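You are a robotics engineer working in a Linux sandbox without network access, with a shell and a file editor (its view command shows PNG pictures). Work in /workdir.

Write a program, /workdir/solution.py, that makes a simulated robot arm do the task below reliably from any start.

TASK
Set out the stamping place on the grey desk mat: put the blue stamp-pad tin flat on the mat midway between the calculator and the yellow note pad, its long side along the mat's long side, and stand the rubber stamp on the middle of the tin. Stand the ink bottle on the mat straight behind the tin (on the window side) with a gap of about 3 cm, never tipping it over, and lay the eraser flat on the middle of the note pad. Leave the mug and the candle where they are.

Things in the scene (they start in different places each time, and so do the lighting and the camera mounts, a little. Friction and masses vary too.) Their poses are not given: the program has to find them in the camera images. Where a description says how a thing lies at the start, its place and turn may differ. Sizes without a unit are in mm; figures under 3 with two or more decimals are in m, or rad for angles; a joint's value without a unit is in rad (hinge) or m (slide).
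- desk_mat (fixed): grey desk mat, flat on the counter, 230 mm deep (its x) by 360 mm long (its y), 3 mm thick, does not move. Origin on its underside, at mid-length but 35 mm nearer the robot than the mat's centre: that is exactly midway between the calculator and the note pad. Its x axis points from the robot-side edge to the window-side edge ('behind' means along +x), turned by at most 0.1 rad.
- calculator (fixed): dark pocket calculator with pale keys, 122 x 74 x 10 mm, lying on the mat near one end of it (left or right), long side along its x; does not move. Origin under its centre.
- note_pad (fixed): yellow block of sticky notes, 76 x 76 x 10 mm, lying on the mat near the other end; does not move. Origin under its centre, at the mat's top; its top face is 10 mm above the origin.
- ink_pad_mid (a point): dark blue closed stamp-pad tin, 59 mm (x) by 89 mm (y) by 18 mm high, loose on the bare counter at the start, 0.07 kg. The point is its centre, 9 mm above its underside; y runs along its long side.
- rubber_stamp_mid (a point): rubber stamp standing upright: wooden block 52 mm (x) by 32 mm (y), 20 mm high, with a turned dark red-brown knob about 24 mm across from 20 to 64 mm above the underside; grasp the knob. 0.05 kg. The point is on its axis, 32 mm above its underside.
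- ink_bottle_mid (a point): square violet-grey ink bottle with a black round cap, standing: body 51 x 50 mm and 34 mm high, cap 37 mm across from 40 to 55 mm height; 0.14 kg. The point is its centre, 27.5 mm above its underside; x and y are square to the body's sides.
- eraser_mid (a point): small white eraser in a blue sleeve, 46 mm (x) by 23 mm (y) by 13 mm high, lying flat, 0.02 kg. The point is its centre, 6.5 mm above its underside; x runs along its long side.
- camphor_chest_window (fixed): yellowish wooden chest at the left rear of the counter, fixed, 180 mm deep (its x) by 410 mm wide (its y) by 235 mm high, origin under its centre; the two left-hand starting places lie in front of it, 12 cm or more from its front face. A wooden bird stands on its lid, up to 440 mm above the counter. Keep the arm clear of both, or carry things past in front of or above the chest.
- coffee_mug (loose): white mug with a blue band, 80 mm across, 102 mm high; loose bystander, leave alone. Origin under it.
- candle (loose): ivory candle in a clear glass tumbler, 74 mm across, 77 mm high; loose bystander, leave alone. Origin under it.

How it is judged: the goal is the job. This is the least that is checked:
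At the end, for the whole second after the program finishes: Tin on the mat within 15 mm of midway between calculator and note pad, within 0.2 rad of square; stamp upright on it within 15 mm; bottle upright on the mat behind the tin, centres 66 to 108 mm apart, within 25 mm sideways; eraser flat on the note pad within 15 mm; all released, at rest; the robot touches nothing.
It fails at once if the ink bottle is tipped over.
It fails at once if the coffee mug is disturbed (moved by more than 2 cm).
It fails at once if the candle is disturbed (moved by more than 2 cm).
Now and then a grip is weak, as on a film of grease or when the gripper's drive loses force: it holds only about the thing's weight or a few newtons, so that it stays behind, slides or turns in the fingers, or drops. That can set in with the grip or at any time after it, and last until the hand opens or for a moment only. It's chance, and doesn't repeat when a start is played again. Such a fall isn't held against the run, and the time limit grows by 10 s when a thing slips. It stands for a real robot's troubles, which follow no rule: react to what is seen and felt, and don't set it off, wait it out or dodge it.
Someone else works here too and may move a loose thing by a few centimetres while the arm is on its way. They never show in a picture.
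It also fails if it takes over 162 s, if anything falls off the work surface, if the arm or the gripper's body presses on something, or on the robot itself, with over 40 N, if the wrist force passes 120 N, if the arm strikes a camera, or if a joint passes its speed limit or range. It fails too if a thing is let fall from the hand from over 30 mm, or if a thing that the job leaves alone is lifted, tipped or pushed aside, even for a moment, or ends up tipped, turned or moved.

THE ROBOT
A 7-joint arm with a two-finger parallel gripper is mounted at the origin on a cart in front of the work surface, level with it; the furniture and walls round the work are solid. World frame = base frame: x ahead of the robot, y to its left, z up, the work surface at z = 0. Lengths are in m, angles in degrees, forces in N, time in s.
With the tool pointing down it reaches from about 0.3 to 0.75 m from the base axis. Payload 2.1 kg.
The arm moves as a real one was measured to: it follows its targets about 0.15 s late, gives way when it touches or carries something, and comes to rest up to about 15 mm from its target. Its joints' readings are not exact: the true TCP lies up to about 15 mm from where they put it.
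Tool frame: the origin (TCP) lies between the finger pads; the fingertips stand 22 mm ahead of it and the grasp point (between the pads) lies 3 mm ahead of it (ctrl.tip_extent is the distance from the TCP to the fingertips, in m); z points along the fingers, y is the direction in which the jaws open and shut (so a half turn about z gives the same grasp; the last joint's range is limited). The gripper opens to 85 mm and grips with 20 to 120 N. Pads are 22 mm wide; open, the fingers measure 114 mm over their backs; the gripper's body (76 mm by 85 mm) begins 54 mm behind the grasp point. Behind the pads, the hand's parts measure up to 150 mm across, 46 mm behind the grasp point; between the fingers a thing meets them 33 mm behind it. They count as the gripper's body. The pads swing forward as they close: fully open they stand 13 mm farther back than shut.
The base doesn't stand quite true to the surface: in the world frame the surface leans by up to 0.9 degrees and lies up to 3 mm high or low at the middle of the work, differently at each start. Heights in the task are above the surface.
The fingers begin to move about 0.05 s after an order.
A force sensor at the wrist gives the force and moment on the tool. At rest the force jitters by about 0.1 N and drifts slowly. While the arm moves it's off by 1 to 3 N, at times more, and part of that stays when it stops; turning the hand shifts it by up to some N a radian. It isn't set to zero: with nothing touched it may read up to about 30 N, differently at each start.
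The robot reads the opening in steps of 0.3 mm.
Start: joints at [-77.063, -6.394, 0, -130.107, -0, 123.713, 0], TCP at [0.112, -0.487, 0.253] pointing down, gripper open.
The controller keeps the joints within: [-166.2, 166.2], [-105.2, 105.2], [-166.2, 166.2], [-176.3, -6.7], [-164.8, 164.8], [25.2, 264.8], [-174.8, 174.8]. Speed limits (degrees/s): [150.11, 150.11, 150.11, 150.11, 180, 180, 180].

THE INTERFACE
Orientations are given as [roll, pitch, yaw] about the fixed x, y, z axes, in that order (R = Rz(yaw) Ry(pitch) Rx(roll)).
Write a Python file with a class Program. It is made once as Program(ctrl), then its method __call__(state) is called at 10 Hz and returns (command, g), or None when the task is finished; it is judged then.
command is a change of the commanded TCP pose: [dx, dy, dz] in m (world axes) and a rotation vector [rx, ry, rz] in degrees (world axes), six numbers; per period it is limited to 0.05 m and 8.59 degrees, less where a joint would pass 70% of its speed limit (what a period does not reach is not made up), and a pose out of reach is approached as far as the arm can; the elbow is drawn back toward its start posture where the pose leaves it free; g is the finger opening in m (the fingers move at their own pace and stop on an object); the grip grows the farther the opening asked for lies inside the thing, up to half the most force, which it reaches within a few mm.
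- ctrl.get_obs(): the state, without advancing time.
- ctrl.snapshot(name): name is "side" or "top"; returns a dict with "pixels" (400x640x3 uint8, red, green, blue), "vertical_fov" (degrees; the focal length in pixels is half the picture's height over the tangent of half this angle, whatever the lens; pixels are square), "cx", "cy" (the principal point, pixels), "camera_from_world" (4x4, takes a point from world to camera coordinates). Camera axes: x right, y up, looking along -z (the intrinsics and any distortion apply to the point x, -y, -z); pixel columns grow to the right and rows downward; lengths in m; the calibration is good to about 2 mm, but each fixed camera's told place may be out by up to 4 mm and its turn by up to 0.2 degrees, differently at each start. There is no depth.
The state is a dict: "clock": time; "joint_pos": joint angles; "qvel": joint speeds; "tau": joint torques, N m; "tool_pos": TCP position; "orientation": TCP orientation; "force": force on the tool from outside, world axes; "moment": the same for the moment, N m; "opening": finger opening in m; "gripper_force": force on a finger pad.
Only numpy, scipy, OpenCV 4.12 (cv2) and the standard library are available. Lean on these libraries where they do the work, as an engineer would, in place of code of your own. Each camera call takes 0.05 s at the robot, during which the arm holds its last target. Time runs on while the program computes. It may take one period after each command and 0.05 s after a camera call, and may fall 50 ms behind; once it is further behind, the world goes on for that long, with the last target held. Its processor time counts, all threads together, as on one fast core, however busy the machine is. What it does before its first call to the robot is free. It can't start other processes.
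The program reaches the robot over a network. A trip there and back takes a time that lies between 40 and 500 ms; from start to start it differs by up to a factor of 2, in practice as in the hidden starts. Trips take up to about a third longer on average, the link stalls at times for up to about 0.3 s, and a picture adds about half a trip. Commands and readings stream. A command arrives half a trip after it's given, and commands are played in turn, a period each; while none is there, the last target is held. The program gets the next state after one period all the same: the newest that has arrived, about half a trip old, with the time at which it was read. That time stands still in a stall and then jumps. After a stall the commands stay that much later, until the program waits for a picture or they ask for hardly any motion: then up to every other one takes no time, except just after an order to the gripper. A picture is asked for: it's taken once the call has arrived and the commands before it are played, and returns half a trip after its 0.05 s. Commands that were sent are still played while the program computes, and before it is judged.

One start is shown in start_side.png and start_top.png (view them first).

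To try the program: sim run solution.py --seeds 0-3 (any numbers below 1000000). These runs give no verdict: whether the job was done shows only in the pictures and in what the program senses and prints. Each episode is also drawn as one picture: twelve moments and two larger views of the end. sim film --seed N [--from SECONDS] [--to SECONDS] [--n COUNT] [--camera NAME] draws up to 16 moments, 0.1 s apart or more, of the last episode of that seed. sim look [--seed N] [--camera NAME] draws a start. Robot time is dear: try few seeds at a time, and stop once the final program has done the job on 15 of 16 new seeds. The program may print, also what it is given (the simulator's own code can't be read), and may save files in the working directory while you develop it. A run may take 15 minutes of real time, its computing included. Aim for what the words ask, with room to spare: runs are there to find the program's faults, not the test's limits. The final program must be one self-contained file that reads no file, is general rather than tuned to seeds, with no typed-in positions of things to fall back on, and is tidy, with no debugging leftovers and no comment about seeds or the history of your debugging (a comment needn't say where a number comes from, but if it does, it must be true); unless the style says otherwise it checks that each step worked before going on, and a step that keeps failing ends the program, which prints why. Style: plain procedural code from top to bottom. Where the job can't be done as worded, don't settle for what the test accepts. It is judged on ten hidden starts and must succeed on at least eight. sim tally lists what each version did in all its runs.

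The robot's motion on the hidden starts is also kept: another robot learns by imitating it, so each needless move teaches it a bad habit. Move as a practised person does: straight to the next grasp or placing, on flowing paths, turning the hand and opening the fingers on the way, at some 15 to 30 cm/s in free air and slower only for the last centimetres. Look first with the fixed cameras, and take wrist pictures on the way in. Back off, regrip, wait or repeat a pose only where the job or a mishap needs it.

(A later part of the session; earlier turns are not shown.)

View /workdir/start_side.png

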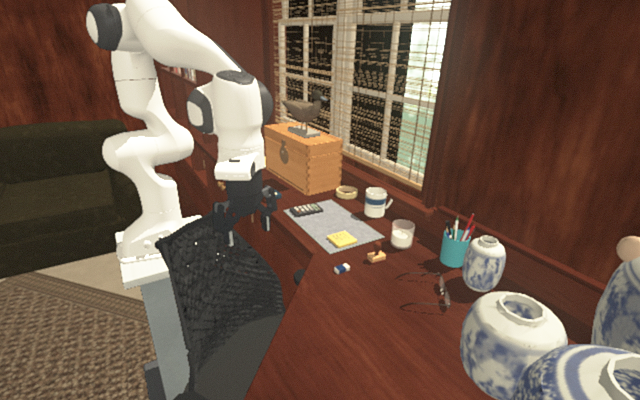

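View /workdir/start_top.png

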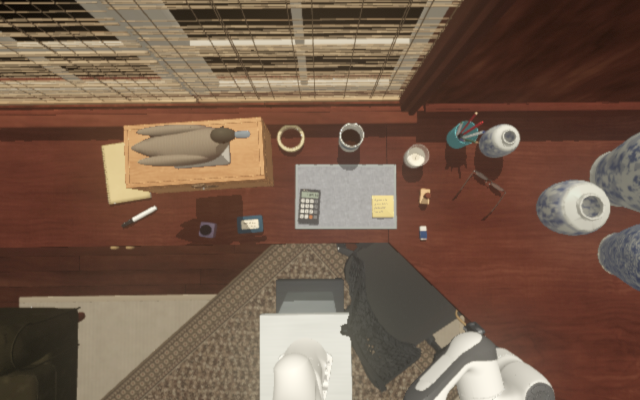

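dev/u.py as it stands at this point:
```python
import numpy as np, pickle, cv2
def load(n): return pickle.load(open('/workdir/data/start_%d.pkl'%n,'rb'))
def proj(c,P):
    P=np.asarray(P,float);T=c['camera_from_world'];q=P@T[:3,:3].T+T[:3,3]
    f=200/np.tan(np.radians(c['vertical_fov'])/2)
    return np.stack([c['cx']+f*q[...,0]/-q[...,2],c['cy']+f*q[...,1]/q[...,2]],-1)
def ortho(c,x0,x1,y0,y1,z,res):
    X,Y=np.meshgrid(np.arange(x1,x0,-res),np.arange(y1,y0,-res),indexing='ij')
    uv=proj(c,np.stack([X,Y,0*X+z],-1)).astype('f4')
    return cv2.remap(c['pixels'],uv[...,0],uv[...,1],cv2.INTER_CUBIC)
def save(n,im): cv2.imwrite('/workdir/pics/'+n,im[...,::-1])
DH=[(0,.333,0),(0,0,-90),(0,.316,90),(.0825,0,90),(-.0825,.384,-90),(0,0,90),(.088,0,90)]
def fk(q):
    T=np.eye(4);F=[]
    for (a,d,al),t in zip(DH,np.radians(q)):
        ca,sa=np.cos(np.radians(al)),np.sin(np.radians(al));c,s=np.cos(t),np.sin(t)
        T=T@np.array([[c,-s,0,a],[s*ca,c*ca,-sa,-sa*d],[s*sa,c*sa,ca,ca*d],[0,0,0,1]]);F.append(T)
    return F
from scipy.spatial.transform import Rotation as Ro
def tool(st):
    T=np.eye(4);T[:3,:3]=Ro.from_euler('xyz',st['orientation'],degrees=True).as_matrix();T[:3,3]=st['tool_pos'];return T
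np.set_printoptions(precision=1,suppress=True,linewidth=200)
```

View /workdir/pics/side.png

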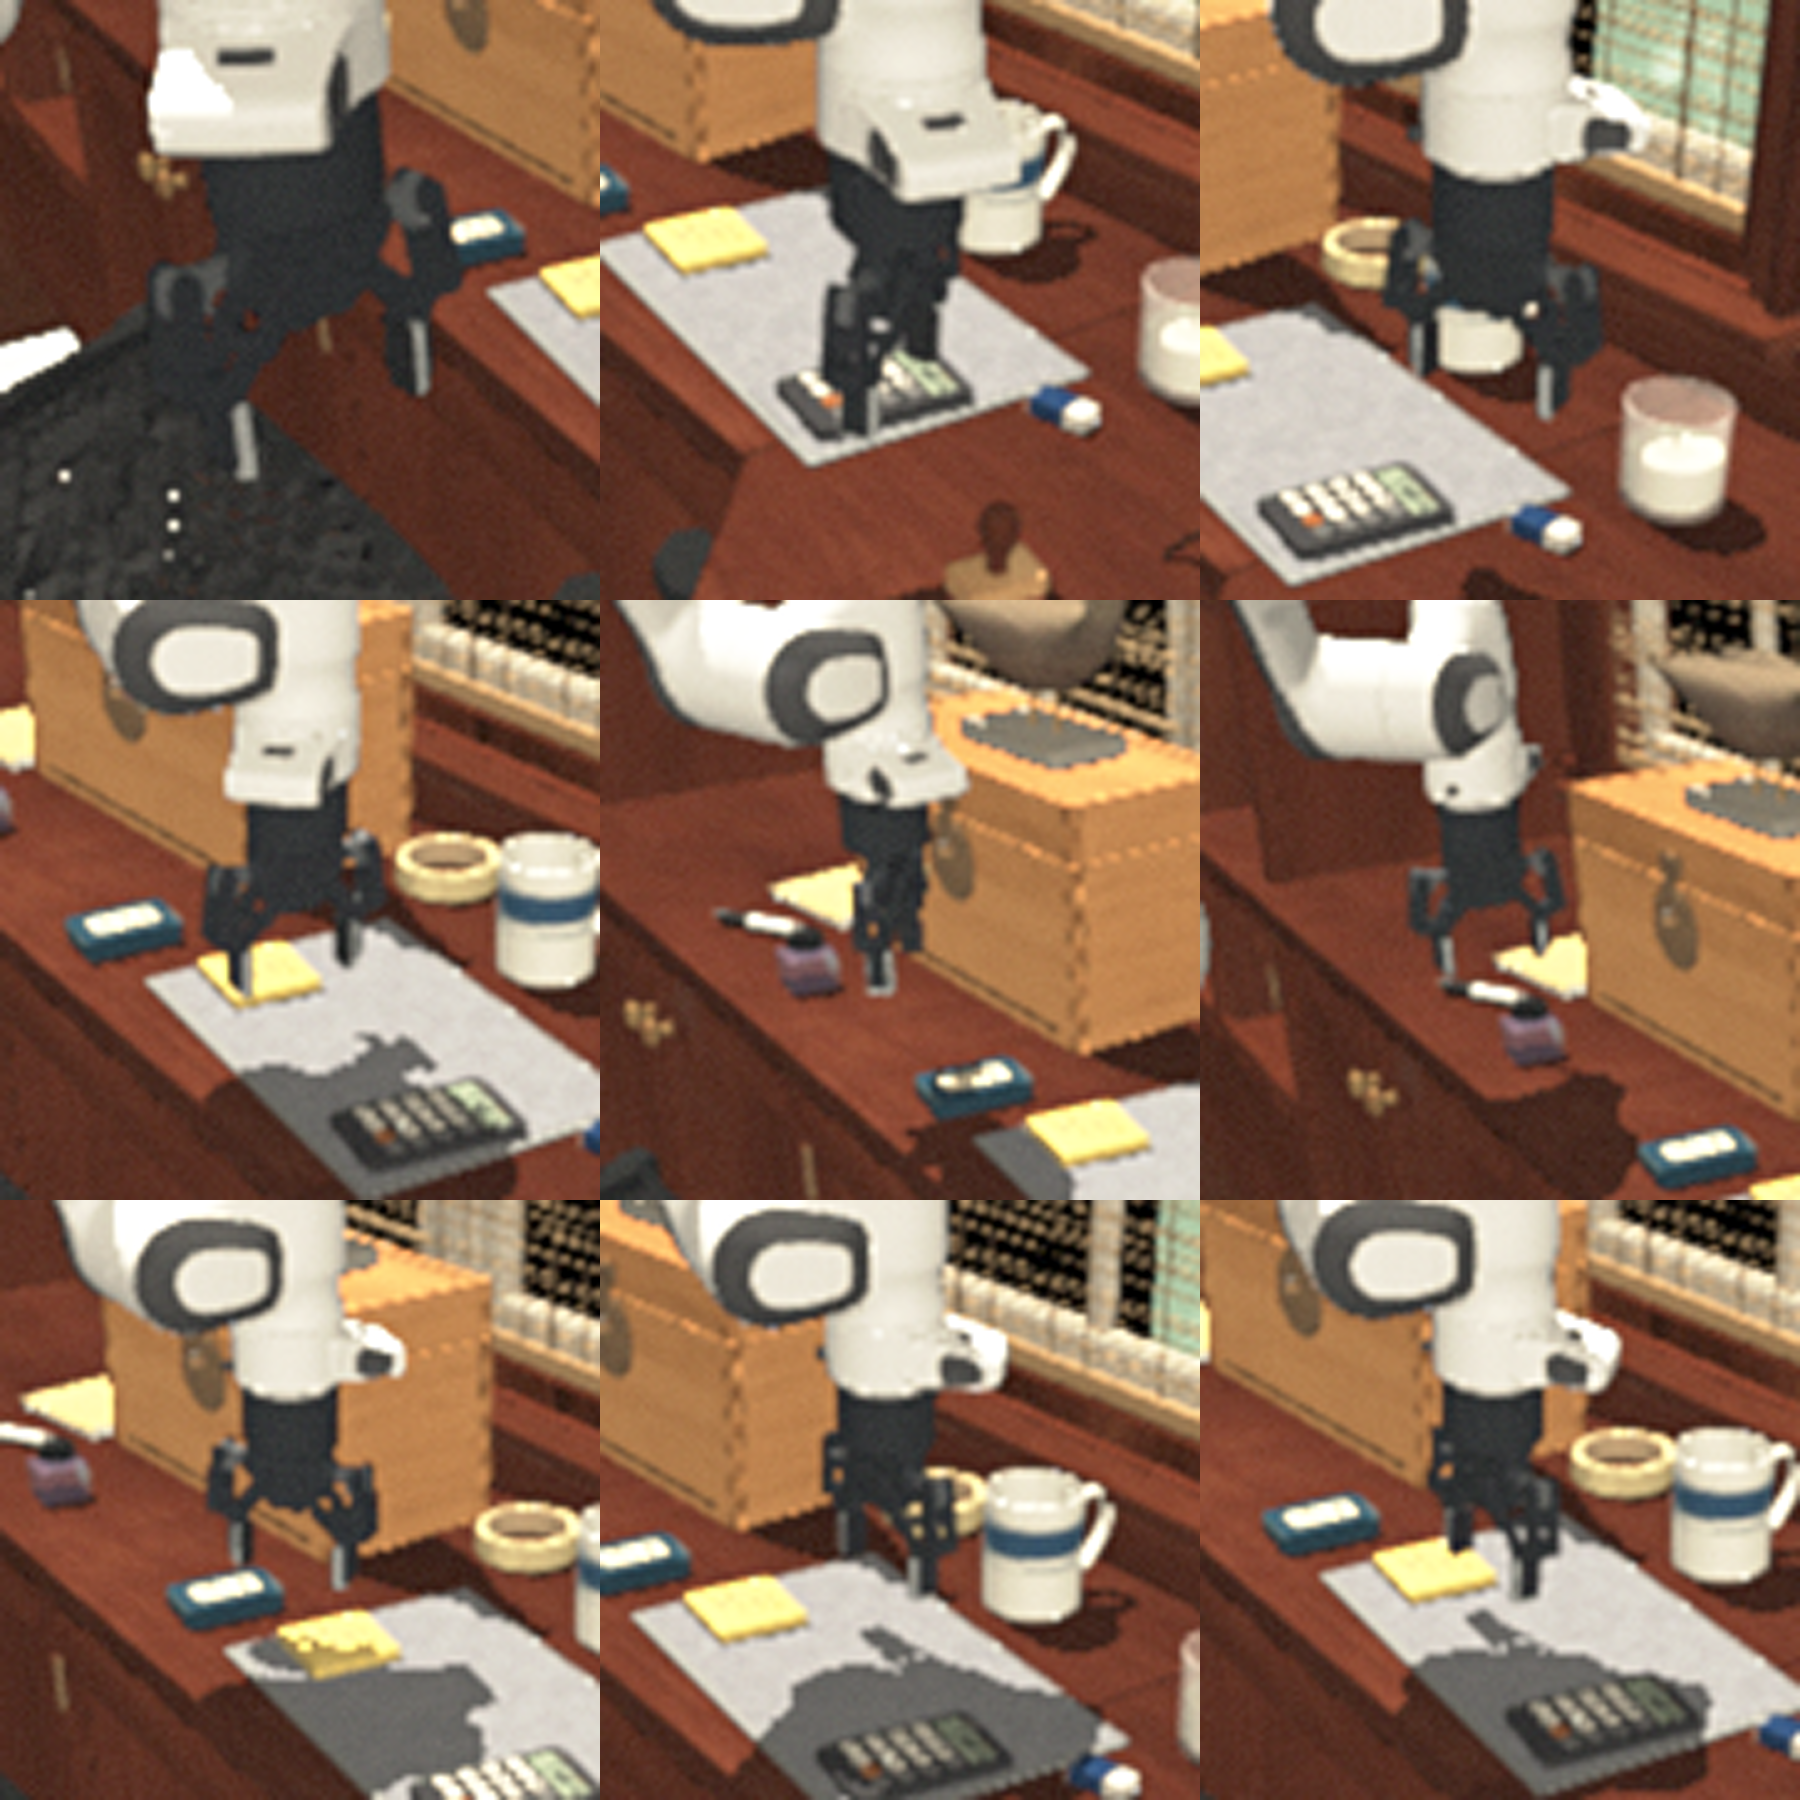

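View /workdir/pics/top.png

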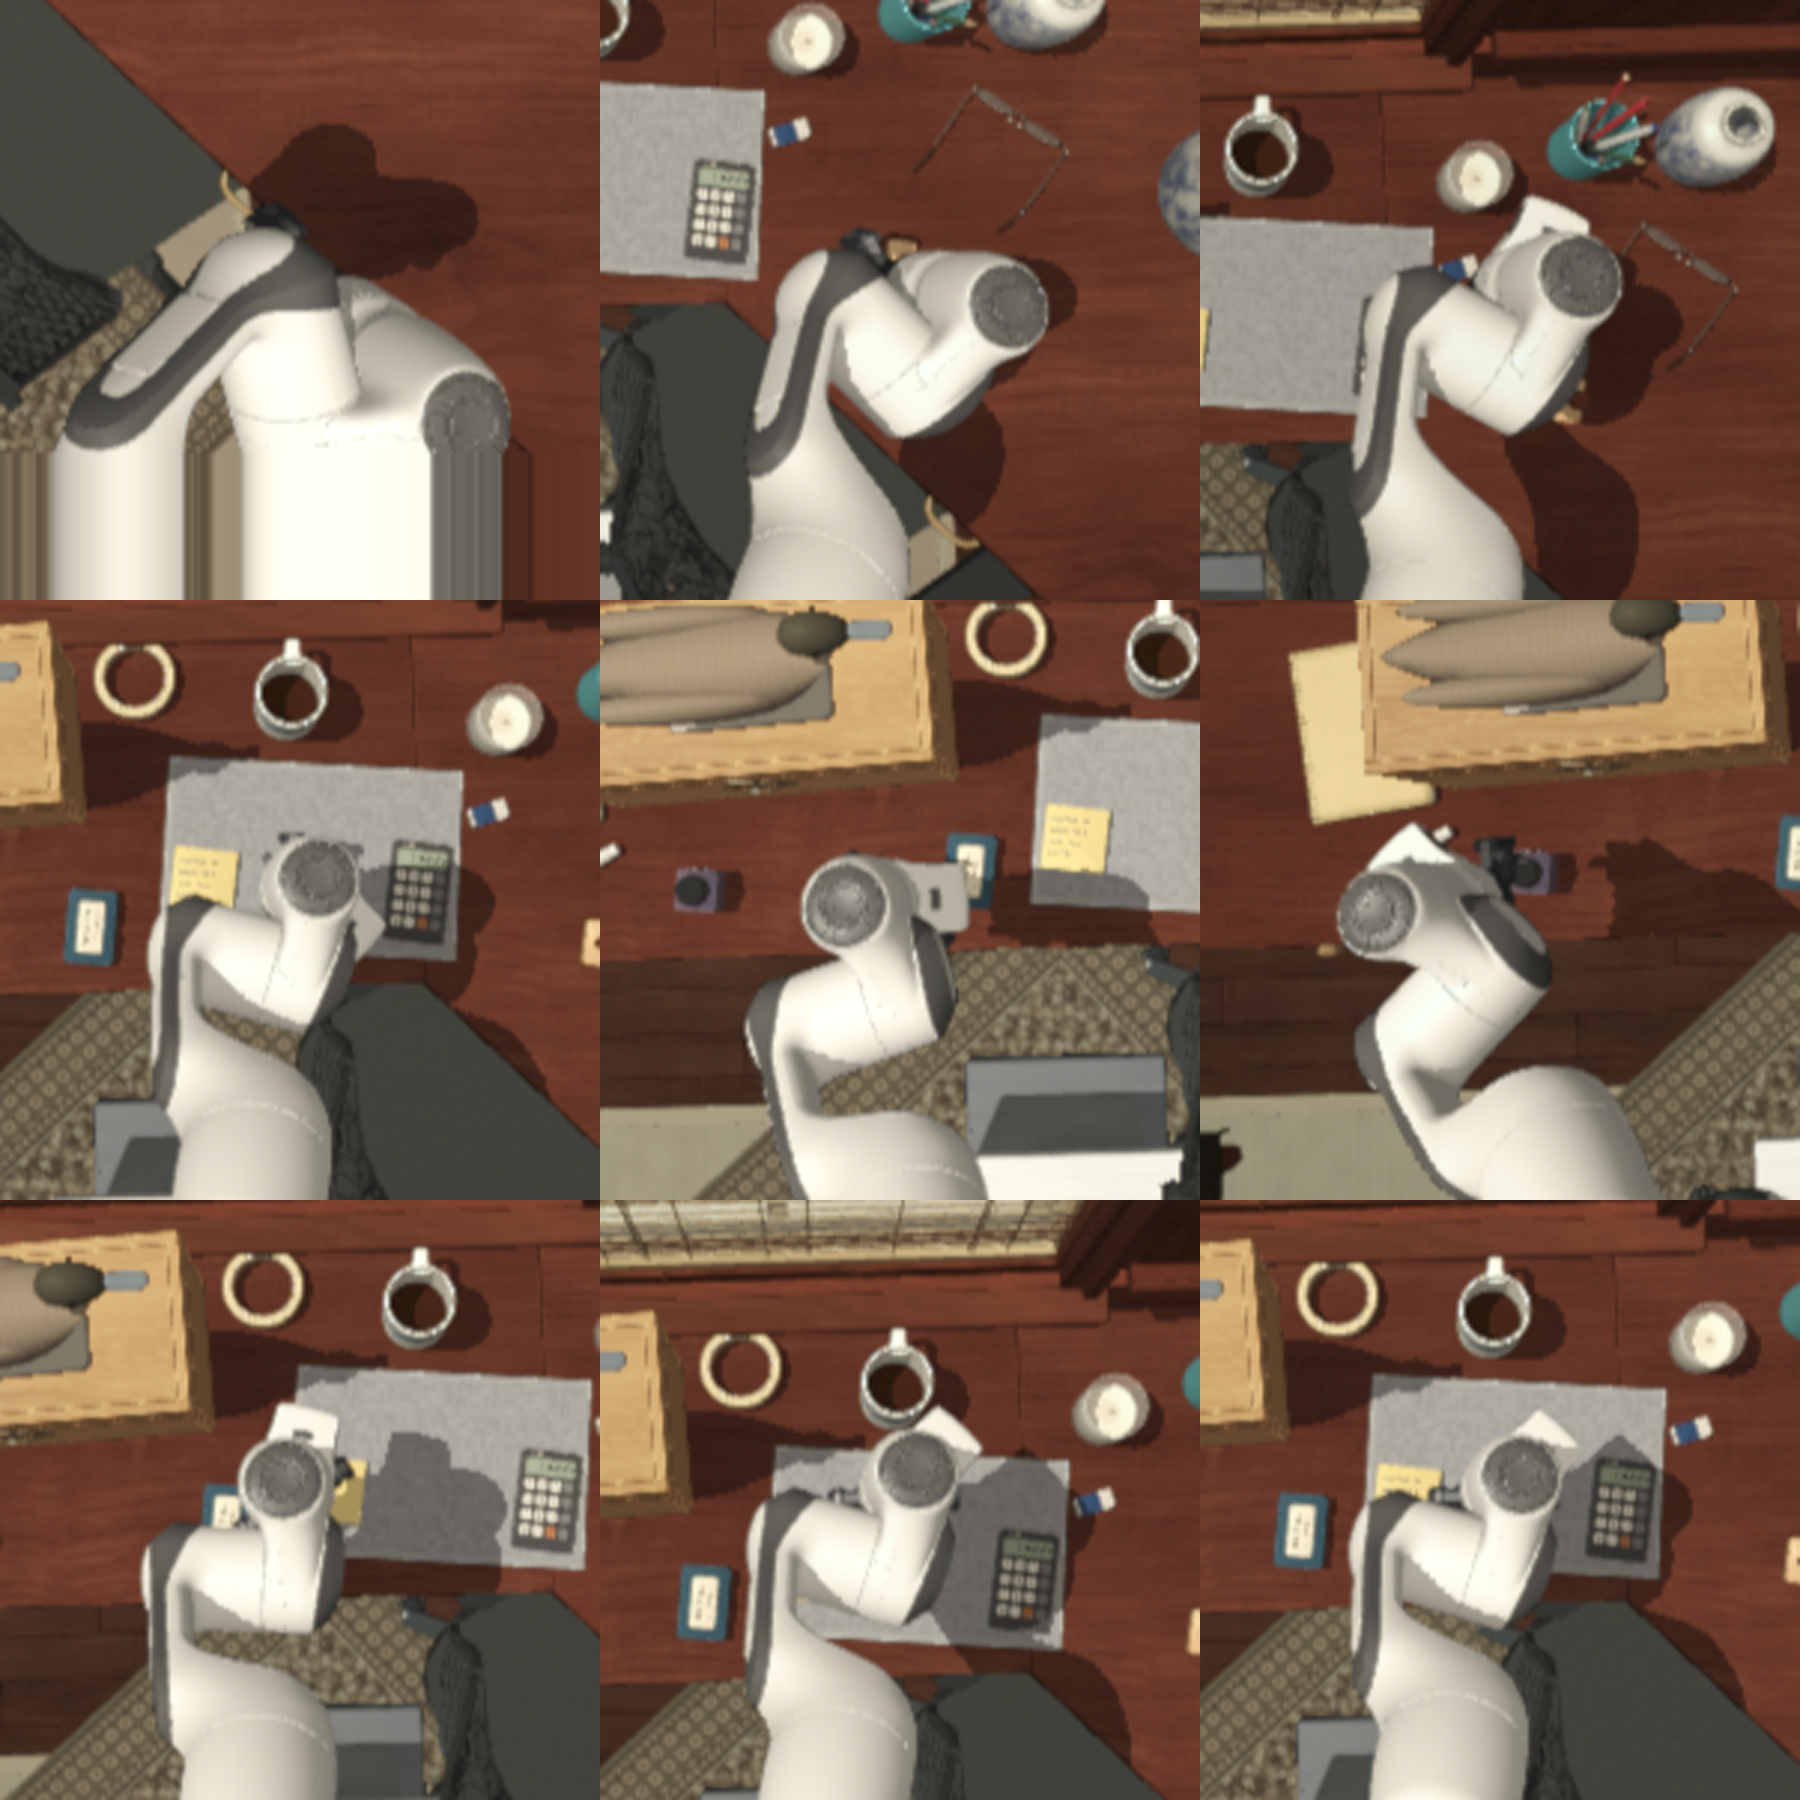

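```bash
cd /workdir/dev; cat > dyn.py <<'E'
from u import *
import glob
np.set_printoptions(precision=2)
def jac(q):
    F=fk(q);p=F[-1]@[0,0,.2584,1]
    return np.array([np.r_[np.cross(f[:3,2],p[:3]-f[:3,3]),f[:3,2]] for f in F]).T
for f in sorted(glob.glob('../data/p2_*')):
    log,sh=pickle.load(open(f,'rb'))
    R0=tool(log[0][0])[:3,:3];y0=log[0][0]['orientation'][2]
    A=[];b=[];s=np.zeros(7)
    for i in range(3,len(log)-25):
        st=log[i][0];p=log[i-2][1];v=st['qvel']
        s=np.where(abs(v)>.4,np.sign(v),s)
        if st['clock']-log[i-3][0]['clock']>.35 or abs(v).max()<1: continue
        Rc=Ro.from_euler('z',p[3]-y0,degrees=True).as_matrix()@R0
        e=np.r_[p[:3]-st['tool_pos'],Ro.from_matrix(Rc@tool(st)[:3,:3].T).as_rotvec()]
        J=jac(st['joint_pos']);W=np.diag([1,1,1,.3,.3,.3])
        A.append(W@np.c_[J*np.radians(np.tanh(v/.5)),J*np.radians(v),J*np.radians(1)]);b.append(W@e)
    A=np.vstack(A);b=np.hstack(b);x=np.linalg.solve(A.T@A+1e-5*np.eye(21),A.T@b)
    print(f,'\n',x.reshape(3,7),(A@x-b).reshape(-1,6).std(0)*1000)
    print([round(s['st']['joint_pos'][2],1) for s in sh],sh[-2]['st']['tool_pos']*1000)
E
python3 dyn.py; cd ..; mkdir -p data/look; for s in $(seq 100 159); do f=$(sim look --seed $s --camera top | cut -d' ' -f2); mv $f data/look/$s.png; done; python3 -c "
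import cv2,numpy as np
ims=[cv2.imread('data/look/%d.png'%s)[120:270,160:490] for s in range(100,160)]
cv2.imwrite('pics/a.png',np.vstack([np.hstack(ims[i:i+6]) for i in range(0,60,6)]))"
```

View /workdir/pics/a.png

```text
../data/p2_27682.pkl 
 [[-0.04  0.34 -0.21  0.31  0.23  1.12  1.59]
 [ 0.16  0.22  0.25  0.21  0.45  0.21  0.16]
 [ 0.23 -0.33 -0.37 -0.04 -0.12 -0.47  0.34]] [2.98 5.06 2.55 2.5  3.66 4.39]
[np.float64(0.0), np.float64(7.0), np.float64(9.9), np.float64(-3.4), np.float64(9.3), np.float64(11.3), np.float64(-7.6), np.float64(-7.6), np.float64(-4.9), np.float64(-1.0), np.float64(-0.9)] [ 516.62 -130.     26.14]
../data/p2_33584.pkl 
 [[ 0.08  0.35  0.02  0.34  0.26  1.15  1.35]
 [ 0.12  0.21  0.15  0.2   0.34  0.19  0.17]
 [ 0.52 -0.3  -0.45  0.05 -0.1  -0.49  0.24]] [2.66 2.36 2.36 2.45 3.42 3.32]
[np.float64(-0.0), np.float64(7.0), np.float64(9.9), np.float64(-3.4), np.float64(9.3), np.float64(11.3), np.float64(-7.6), np.float64(-7.6), np.float64(-4.9), np.float64(-1.0), np.float64(-1.0)] [ 517.03 -130.05   30.06]
../data/p2_40900.pkl 
 [[ 0.02  0.33 -0.03  0.28  0.4   1.16  1.32]
 [ 0.1   0.19  0.12  0.17  0.25  0.16  0.14]
 [ 0.48 -0.29 -0.41  0.05 -0.1  -0.48  0.32]] [2.49 1.84 2.26 2.27 3.39 2.71]
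[np.float64(0.0), np.float64(7.0), np.float64(9.9), np.float64(-3.4), np.float64(9.3), np.float64(11.4), np.float64(-7.6), np.float64(-7.6), np.float64(-4.9), np.float64(-1.0), np.float64(-0.9)] [ 516.81 -130.03   28.42]
```

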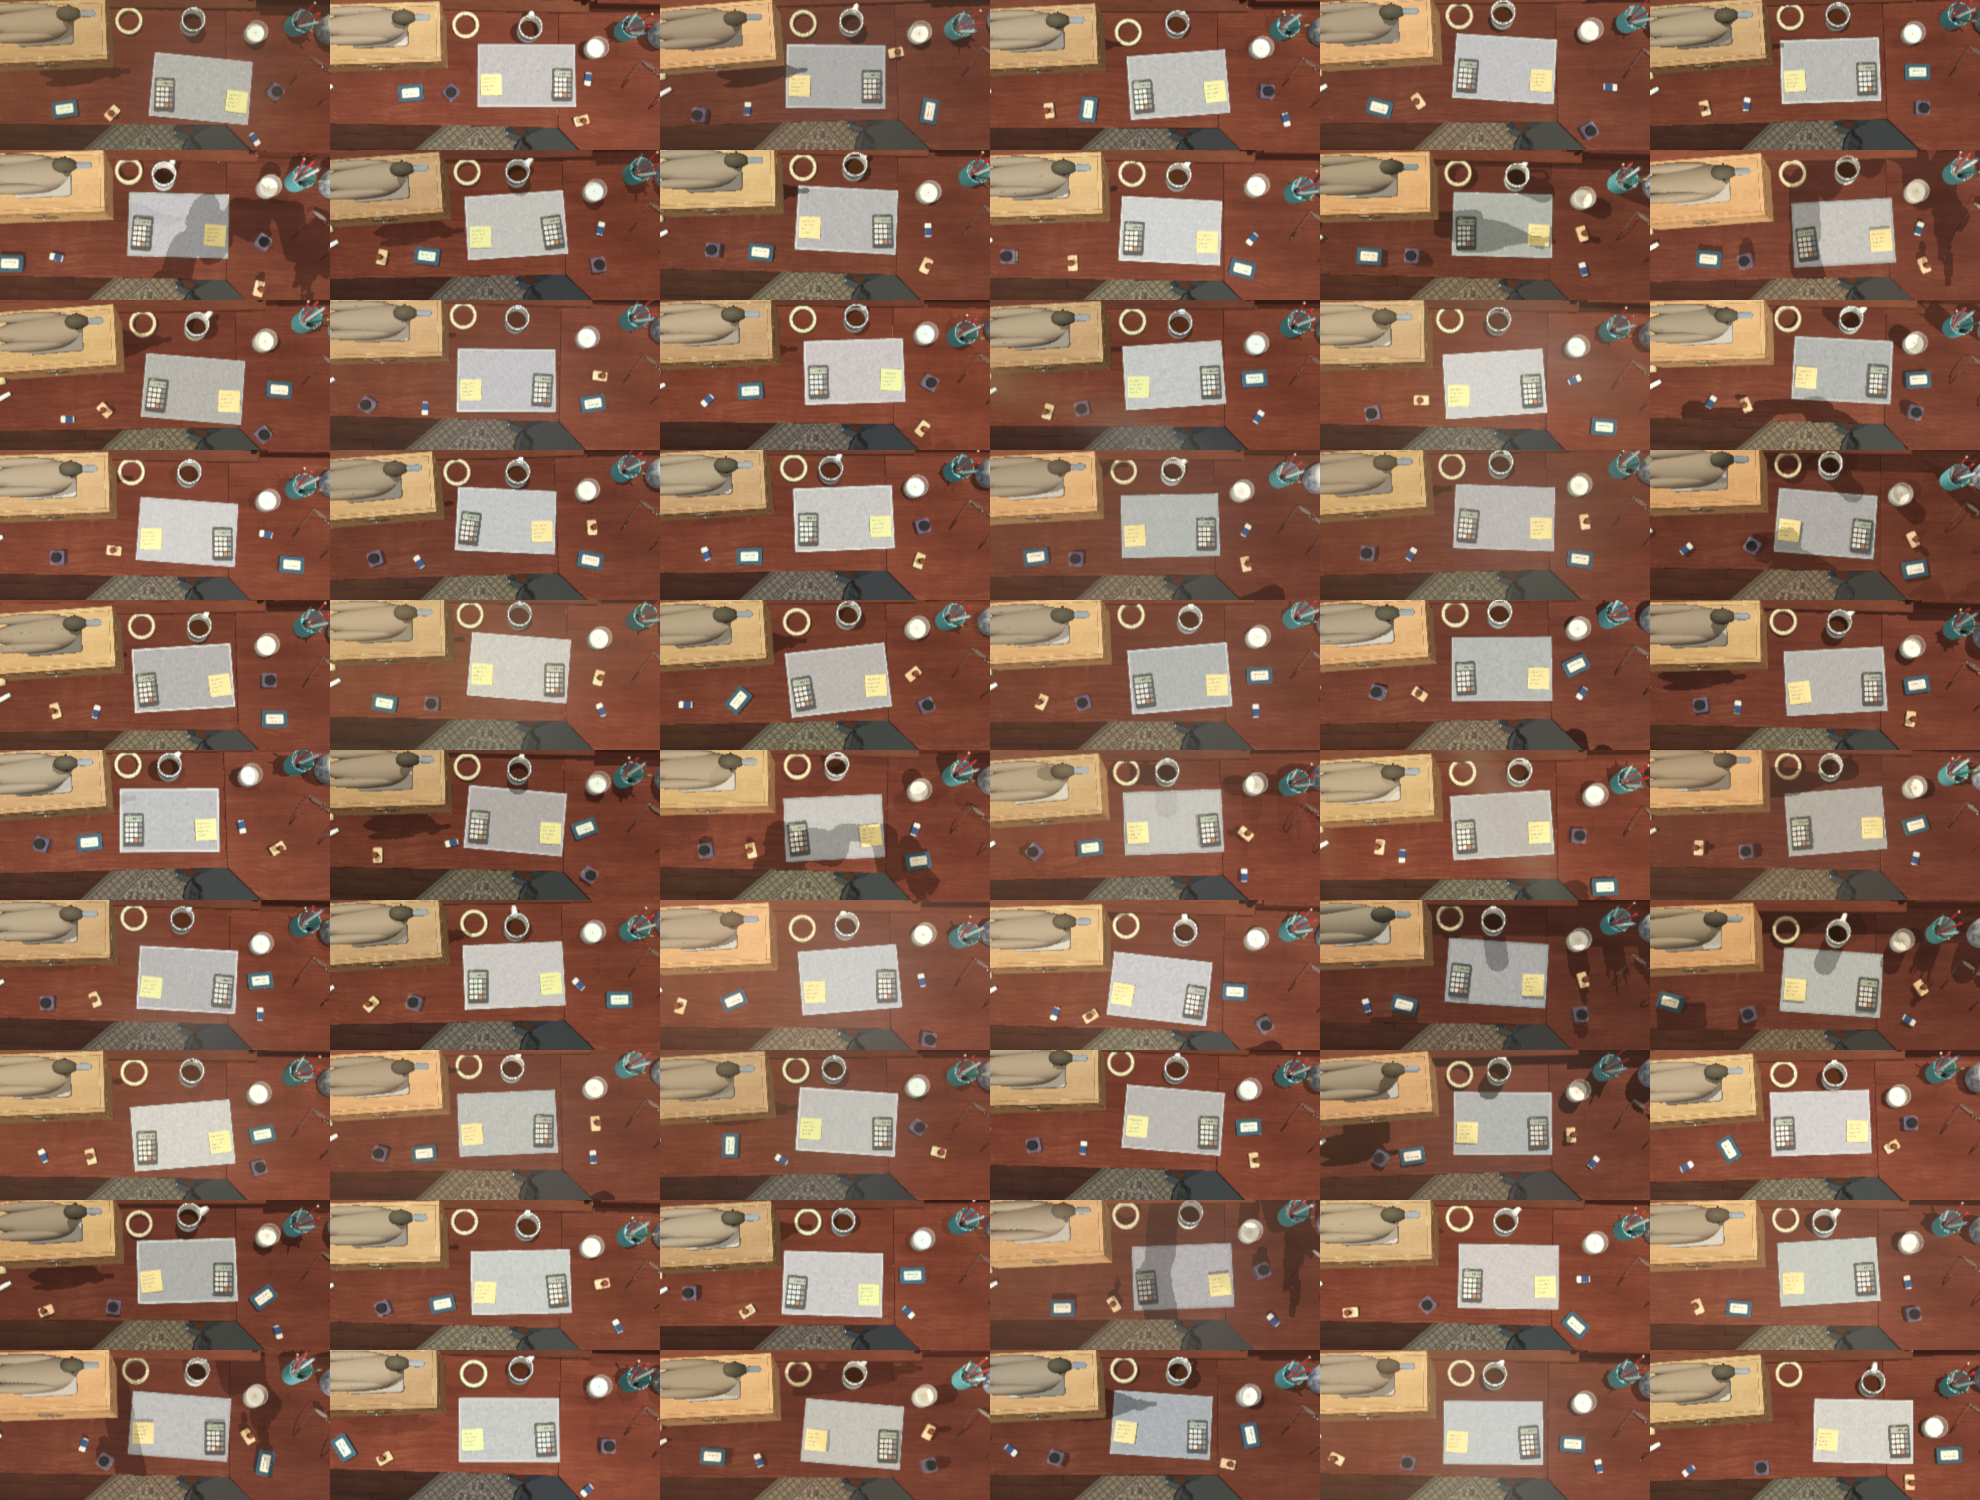

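```bash
cd /workdir/dev; ls . ../data; python3 -c "
from u import *
np.set_printoptions(precision=0)
pts={0:[(125,263),(211,292),(881,204),(897,338)],3:[(55,268),(376,270),(860,147),(988,308)],4:[(70,247),(194,266),(884,162),(900,308)],7:[(68,305),(250,257),(858,210),(893,318)]}
rows=[]
for n,L in pts.items():
  c=load(n)['top'];r=[]
  for u,v in L:
    x,y=.75-v/1000,.48-u/1000
    r.append(ortho(c,x-.06,x+.06,y-.06,y+.06,.01,.0004)[:300,:300])
  rows.append(np.hstack(r))
for f in ('27682','33584','40900'):
  log,sh=pickle.load(open('../data/p2_%s.pkl'%f,'rb'));r=[]
  for s in [sh[i] for i in (1,3,5,7)]:
    x,y,z,_=fk(s['st']['joint_pos'])[-1]@[0,0,-.08,1]
    r.append(ortho(s['top'],x-.06,x+.06,y-.06,y+.06,z,.0004)[:300,:300])
  rows.append(np.hstack(r))
im=np.vstack(rows);save('a.png',im)
for r,c in[(0,0),(0,3),(1,1),(3,0),(3,1),(4,1),(5,2)]: print(r,c);print(im[r*300+150,c*300+20:c*300+280:9].T)
"
```

View /workdir/pics/a.png

```text
.:
dyn.py
probe.py
probe2.py
u.py

../data:
look
p2_27682.pkl
p2_33584.pkl
p2_40900.pkl
start_0.pkl
start_1.pkl
start_2.pkl
start_3.pkl
start_4.pkl
start_5.pkl
start_6.pkl
start_7.pkl
0 0
[[117 116 114 114 115 118 113  71  54  54  54  54  55  54  54  55  51  49  84 120 119 114  96  90 109 124 125 122 122]
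 [ 63  63  62  61  61  69  85  65  54  53  53  53  54  53  53  54  52  47  74 104 103 100  80  68  69  70  70  67  67]
 [ 48  47  46  46  47  59  83  65  51  50  50  50  50  50  49  50  47  45  81 116 114 108  86  69  60  53  51  50  51]]
0 3
[[125 120 100  64  57  69  74  73 103 183 247 255 255 255 255 255 228 229 255 255 237 160  87  73  77  94 119 128 131]
 [ 68  64  53  52  75  97 105 104 121 179 235 249 243 241 250 249 213 213 246 250 225 161 111 104 103  97  81  74  73]
 [ 50  46  41  51  79 104 111 111 118 157 202 214 208 207 215 214 181 180 211 215 193 145 114 110 109  97  70  54  53]]
1 1
[[110 110 111 111 113 113  95  78  70 107 204 254 250 230 246 255 235 243 237 146  75  63  61  65  71  80 103 116 116]
 [ 58  58  60  60  60  65  97 107 102 125 205 249 242 220 236 245 222 229 226 151  98  92  83  55  40  45  57  63  63]
 [ 43  43  44  44  44  52  98 116 113 123 182 218 211 190 205 215 192 198 199 142 105 103  92  53  31  33  42  47  47]]
3 0
[[125 125 125 125 125 125 124 142 214 255 255 255 201 101  72  72  73  72  71  76 114 166 119 128 133 133 136 137 137]
 [ 68  68  68  68  68  68  64  98 196 252 255 255 201 123 102 102 103 104 103 104 119 157  95  70  71  73  75  76  77]
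 [ 50  51  50  51  50  50  48  82 179 235 240 240 198 151 140 139 141 142 143 140 126 145  81  53  54  54  55  55  56]]
3 1
[[130 130 133 135 137 134 149 217 255 208 159 149 155 162 159 106 140 229 255 255 255 255 162 110 123 125 123 122 121]
 [ 71  70  73  75  76  73  95 175 222 166 101  83  87  93  90  61 108 196 224 233 240 237 137  64  67  68  68  67  66]
 [ 54  53  54  55  55  54  67 129 168 121  71  59  63  65  63  43  76 150 177 183 189 186  99  46  49  52  51  50  49]]
4 1
[[191 201 204 213 217 151 132 135 125  95 110 108 107 109 112 113 116 118 105 112 101 101  98 147 121 103 106 102 103]
 [186 195 198 206 212 149 128 130 119  91 107 103 104 106 107 109 111 114 101 109  97  98  94 142 117 100 103 100 100]
 [174 181 183 192 198 139 119 121 112  85 100  96  97  99 100 101 104 107  94 101  91  91  88 131 108  96  98  96  95]]
5 2
[[ 98  99  98 101 103 104 126 118 109 112 109 124 124 115 117 115 113 113 109 105 120 128 132 133 182 229 212 200 192]
 [ 54  55  54  56  56  58  93 110 107 107 107 120 120 112 113 111 109 109 106 102 116 125 128 130 178 223 207 194 187]
 [ 41  41  40  42  41  42  79 102 100 102 101 113 113 105 108 105 104 103 100  96 110 118 122 123 167 210 193 181 175]]
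```

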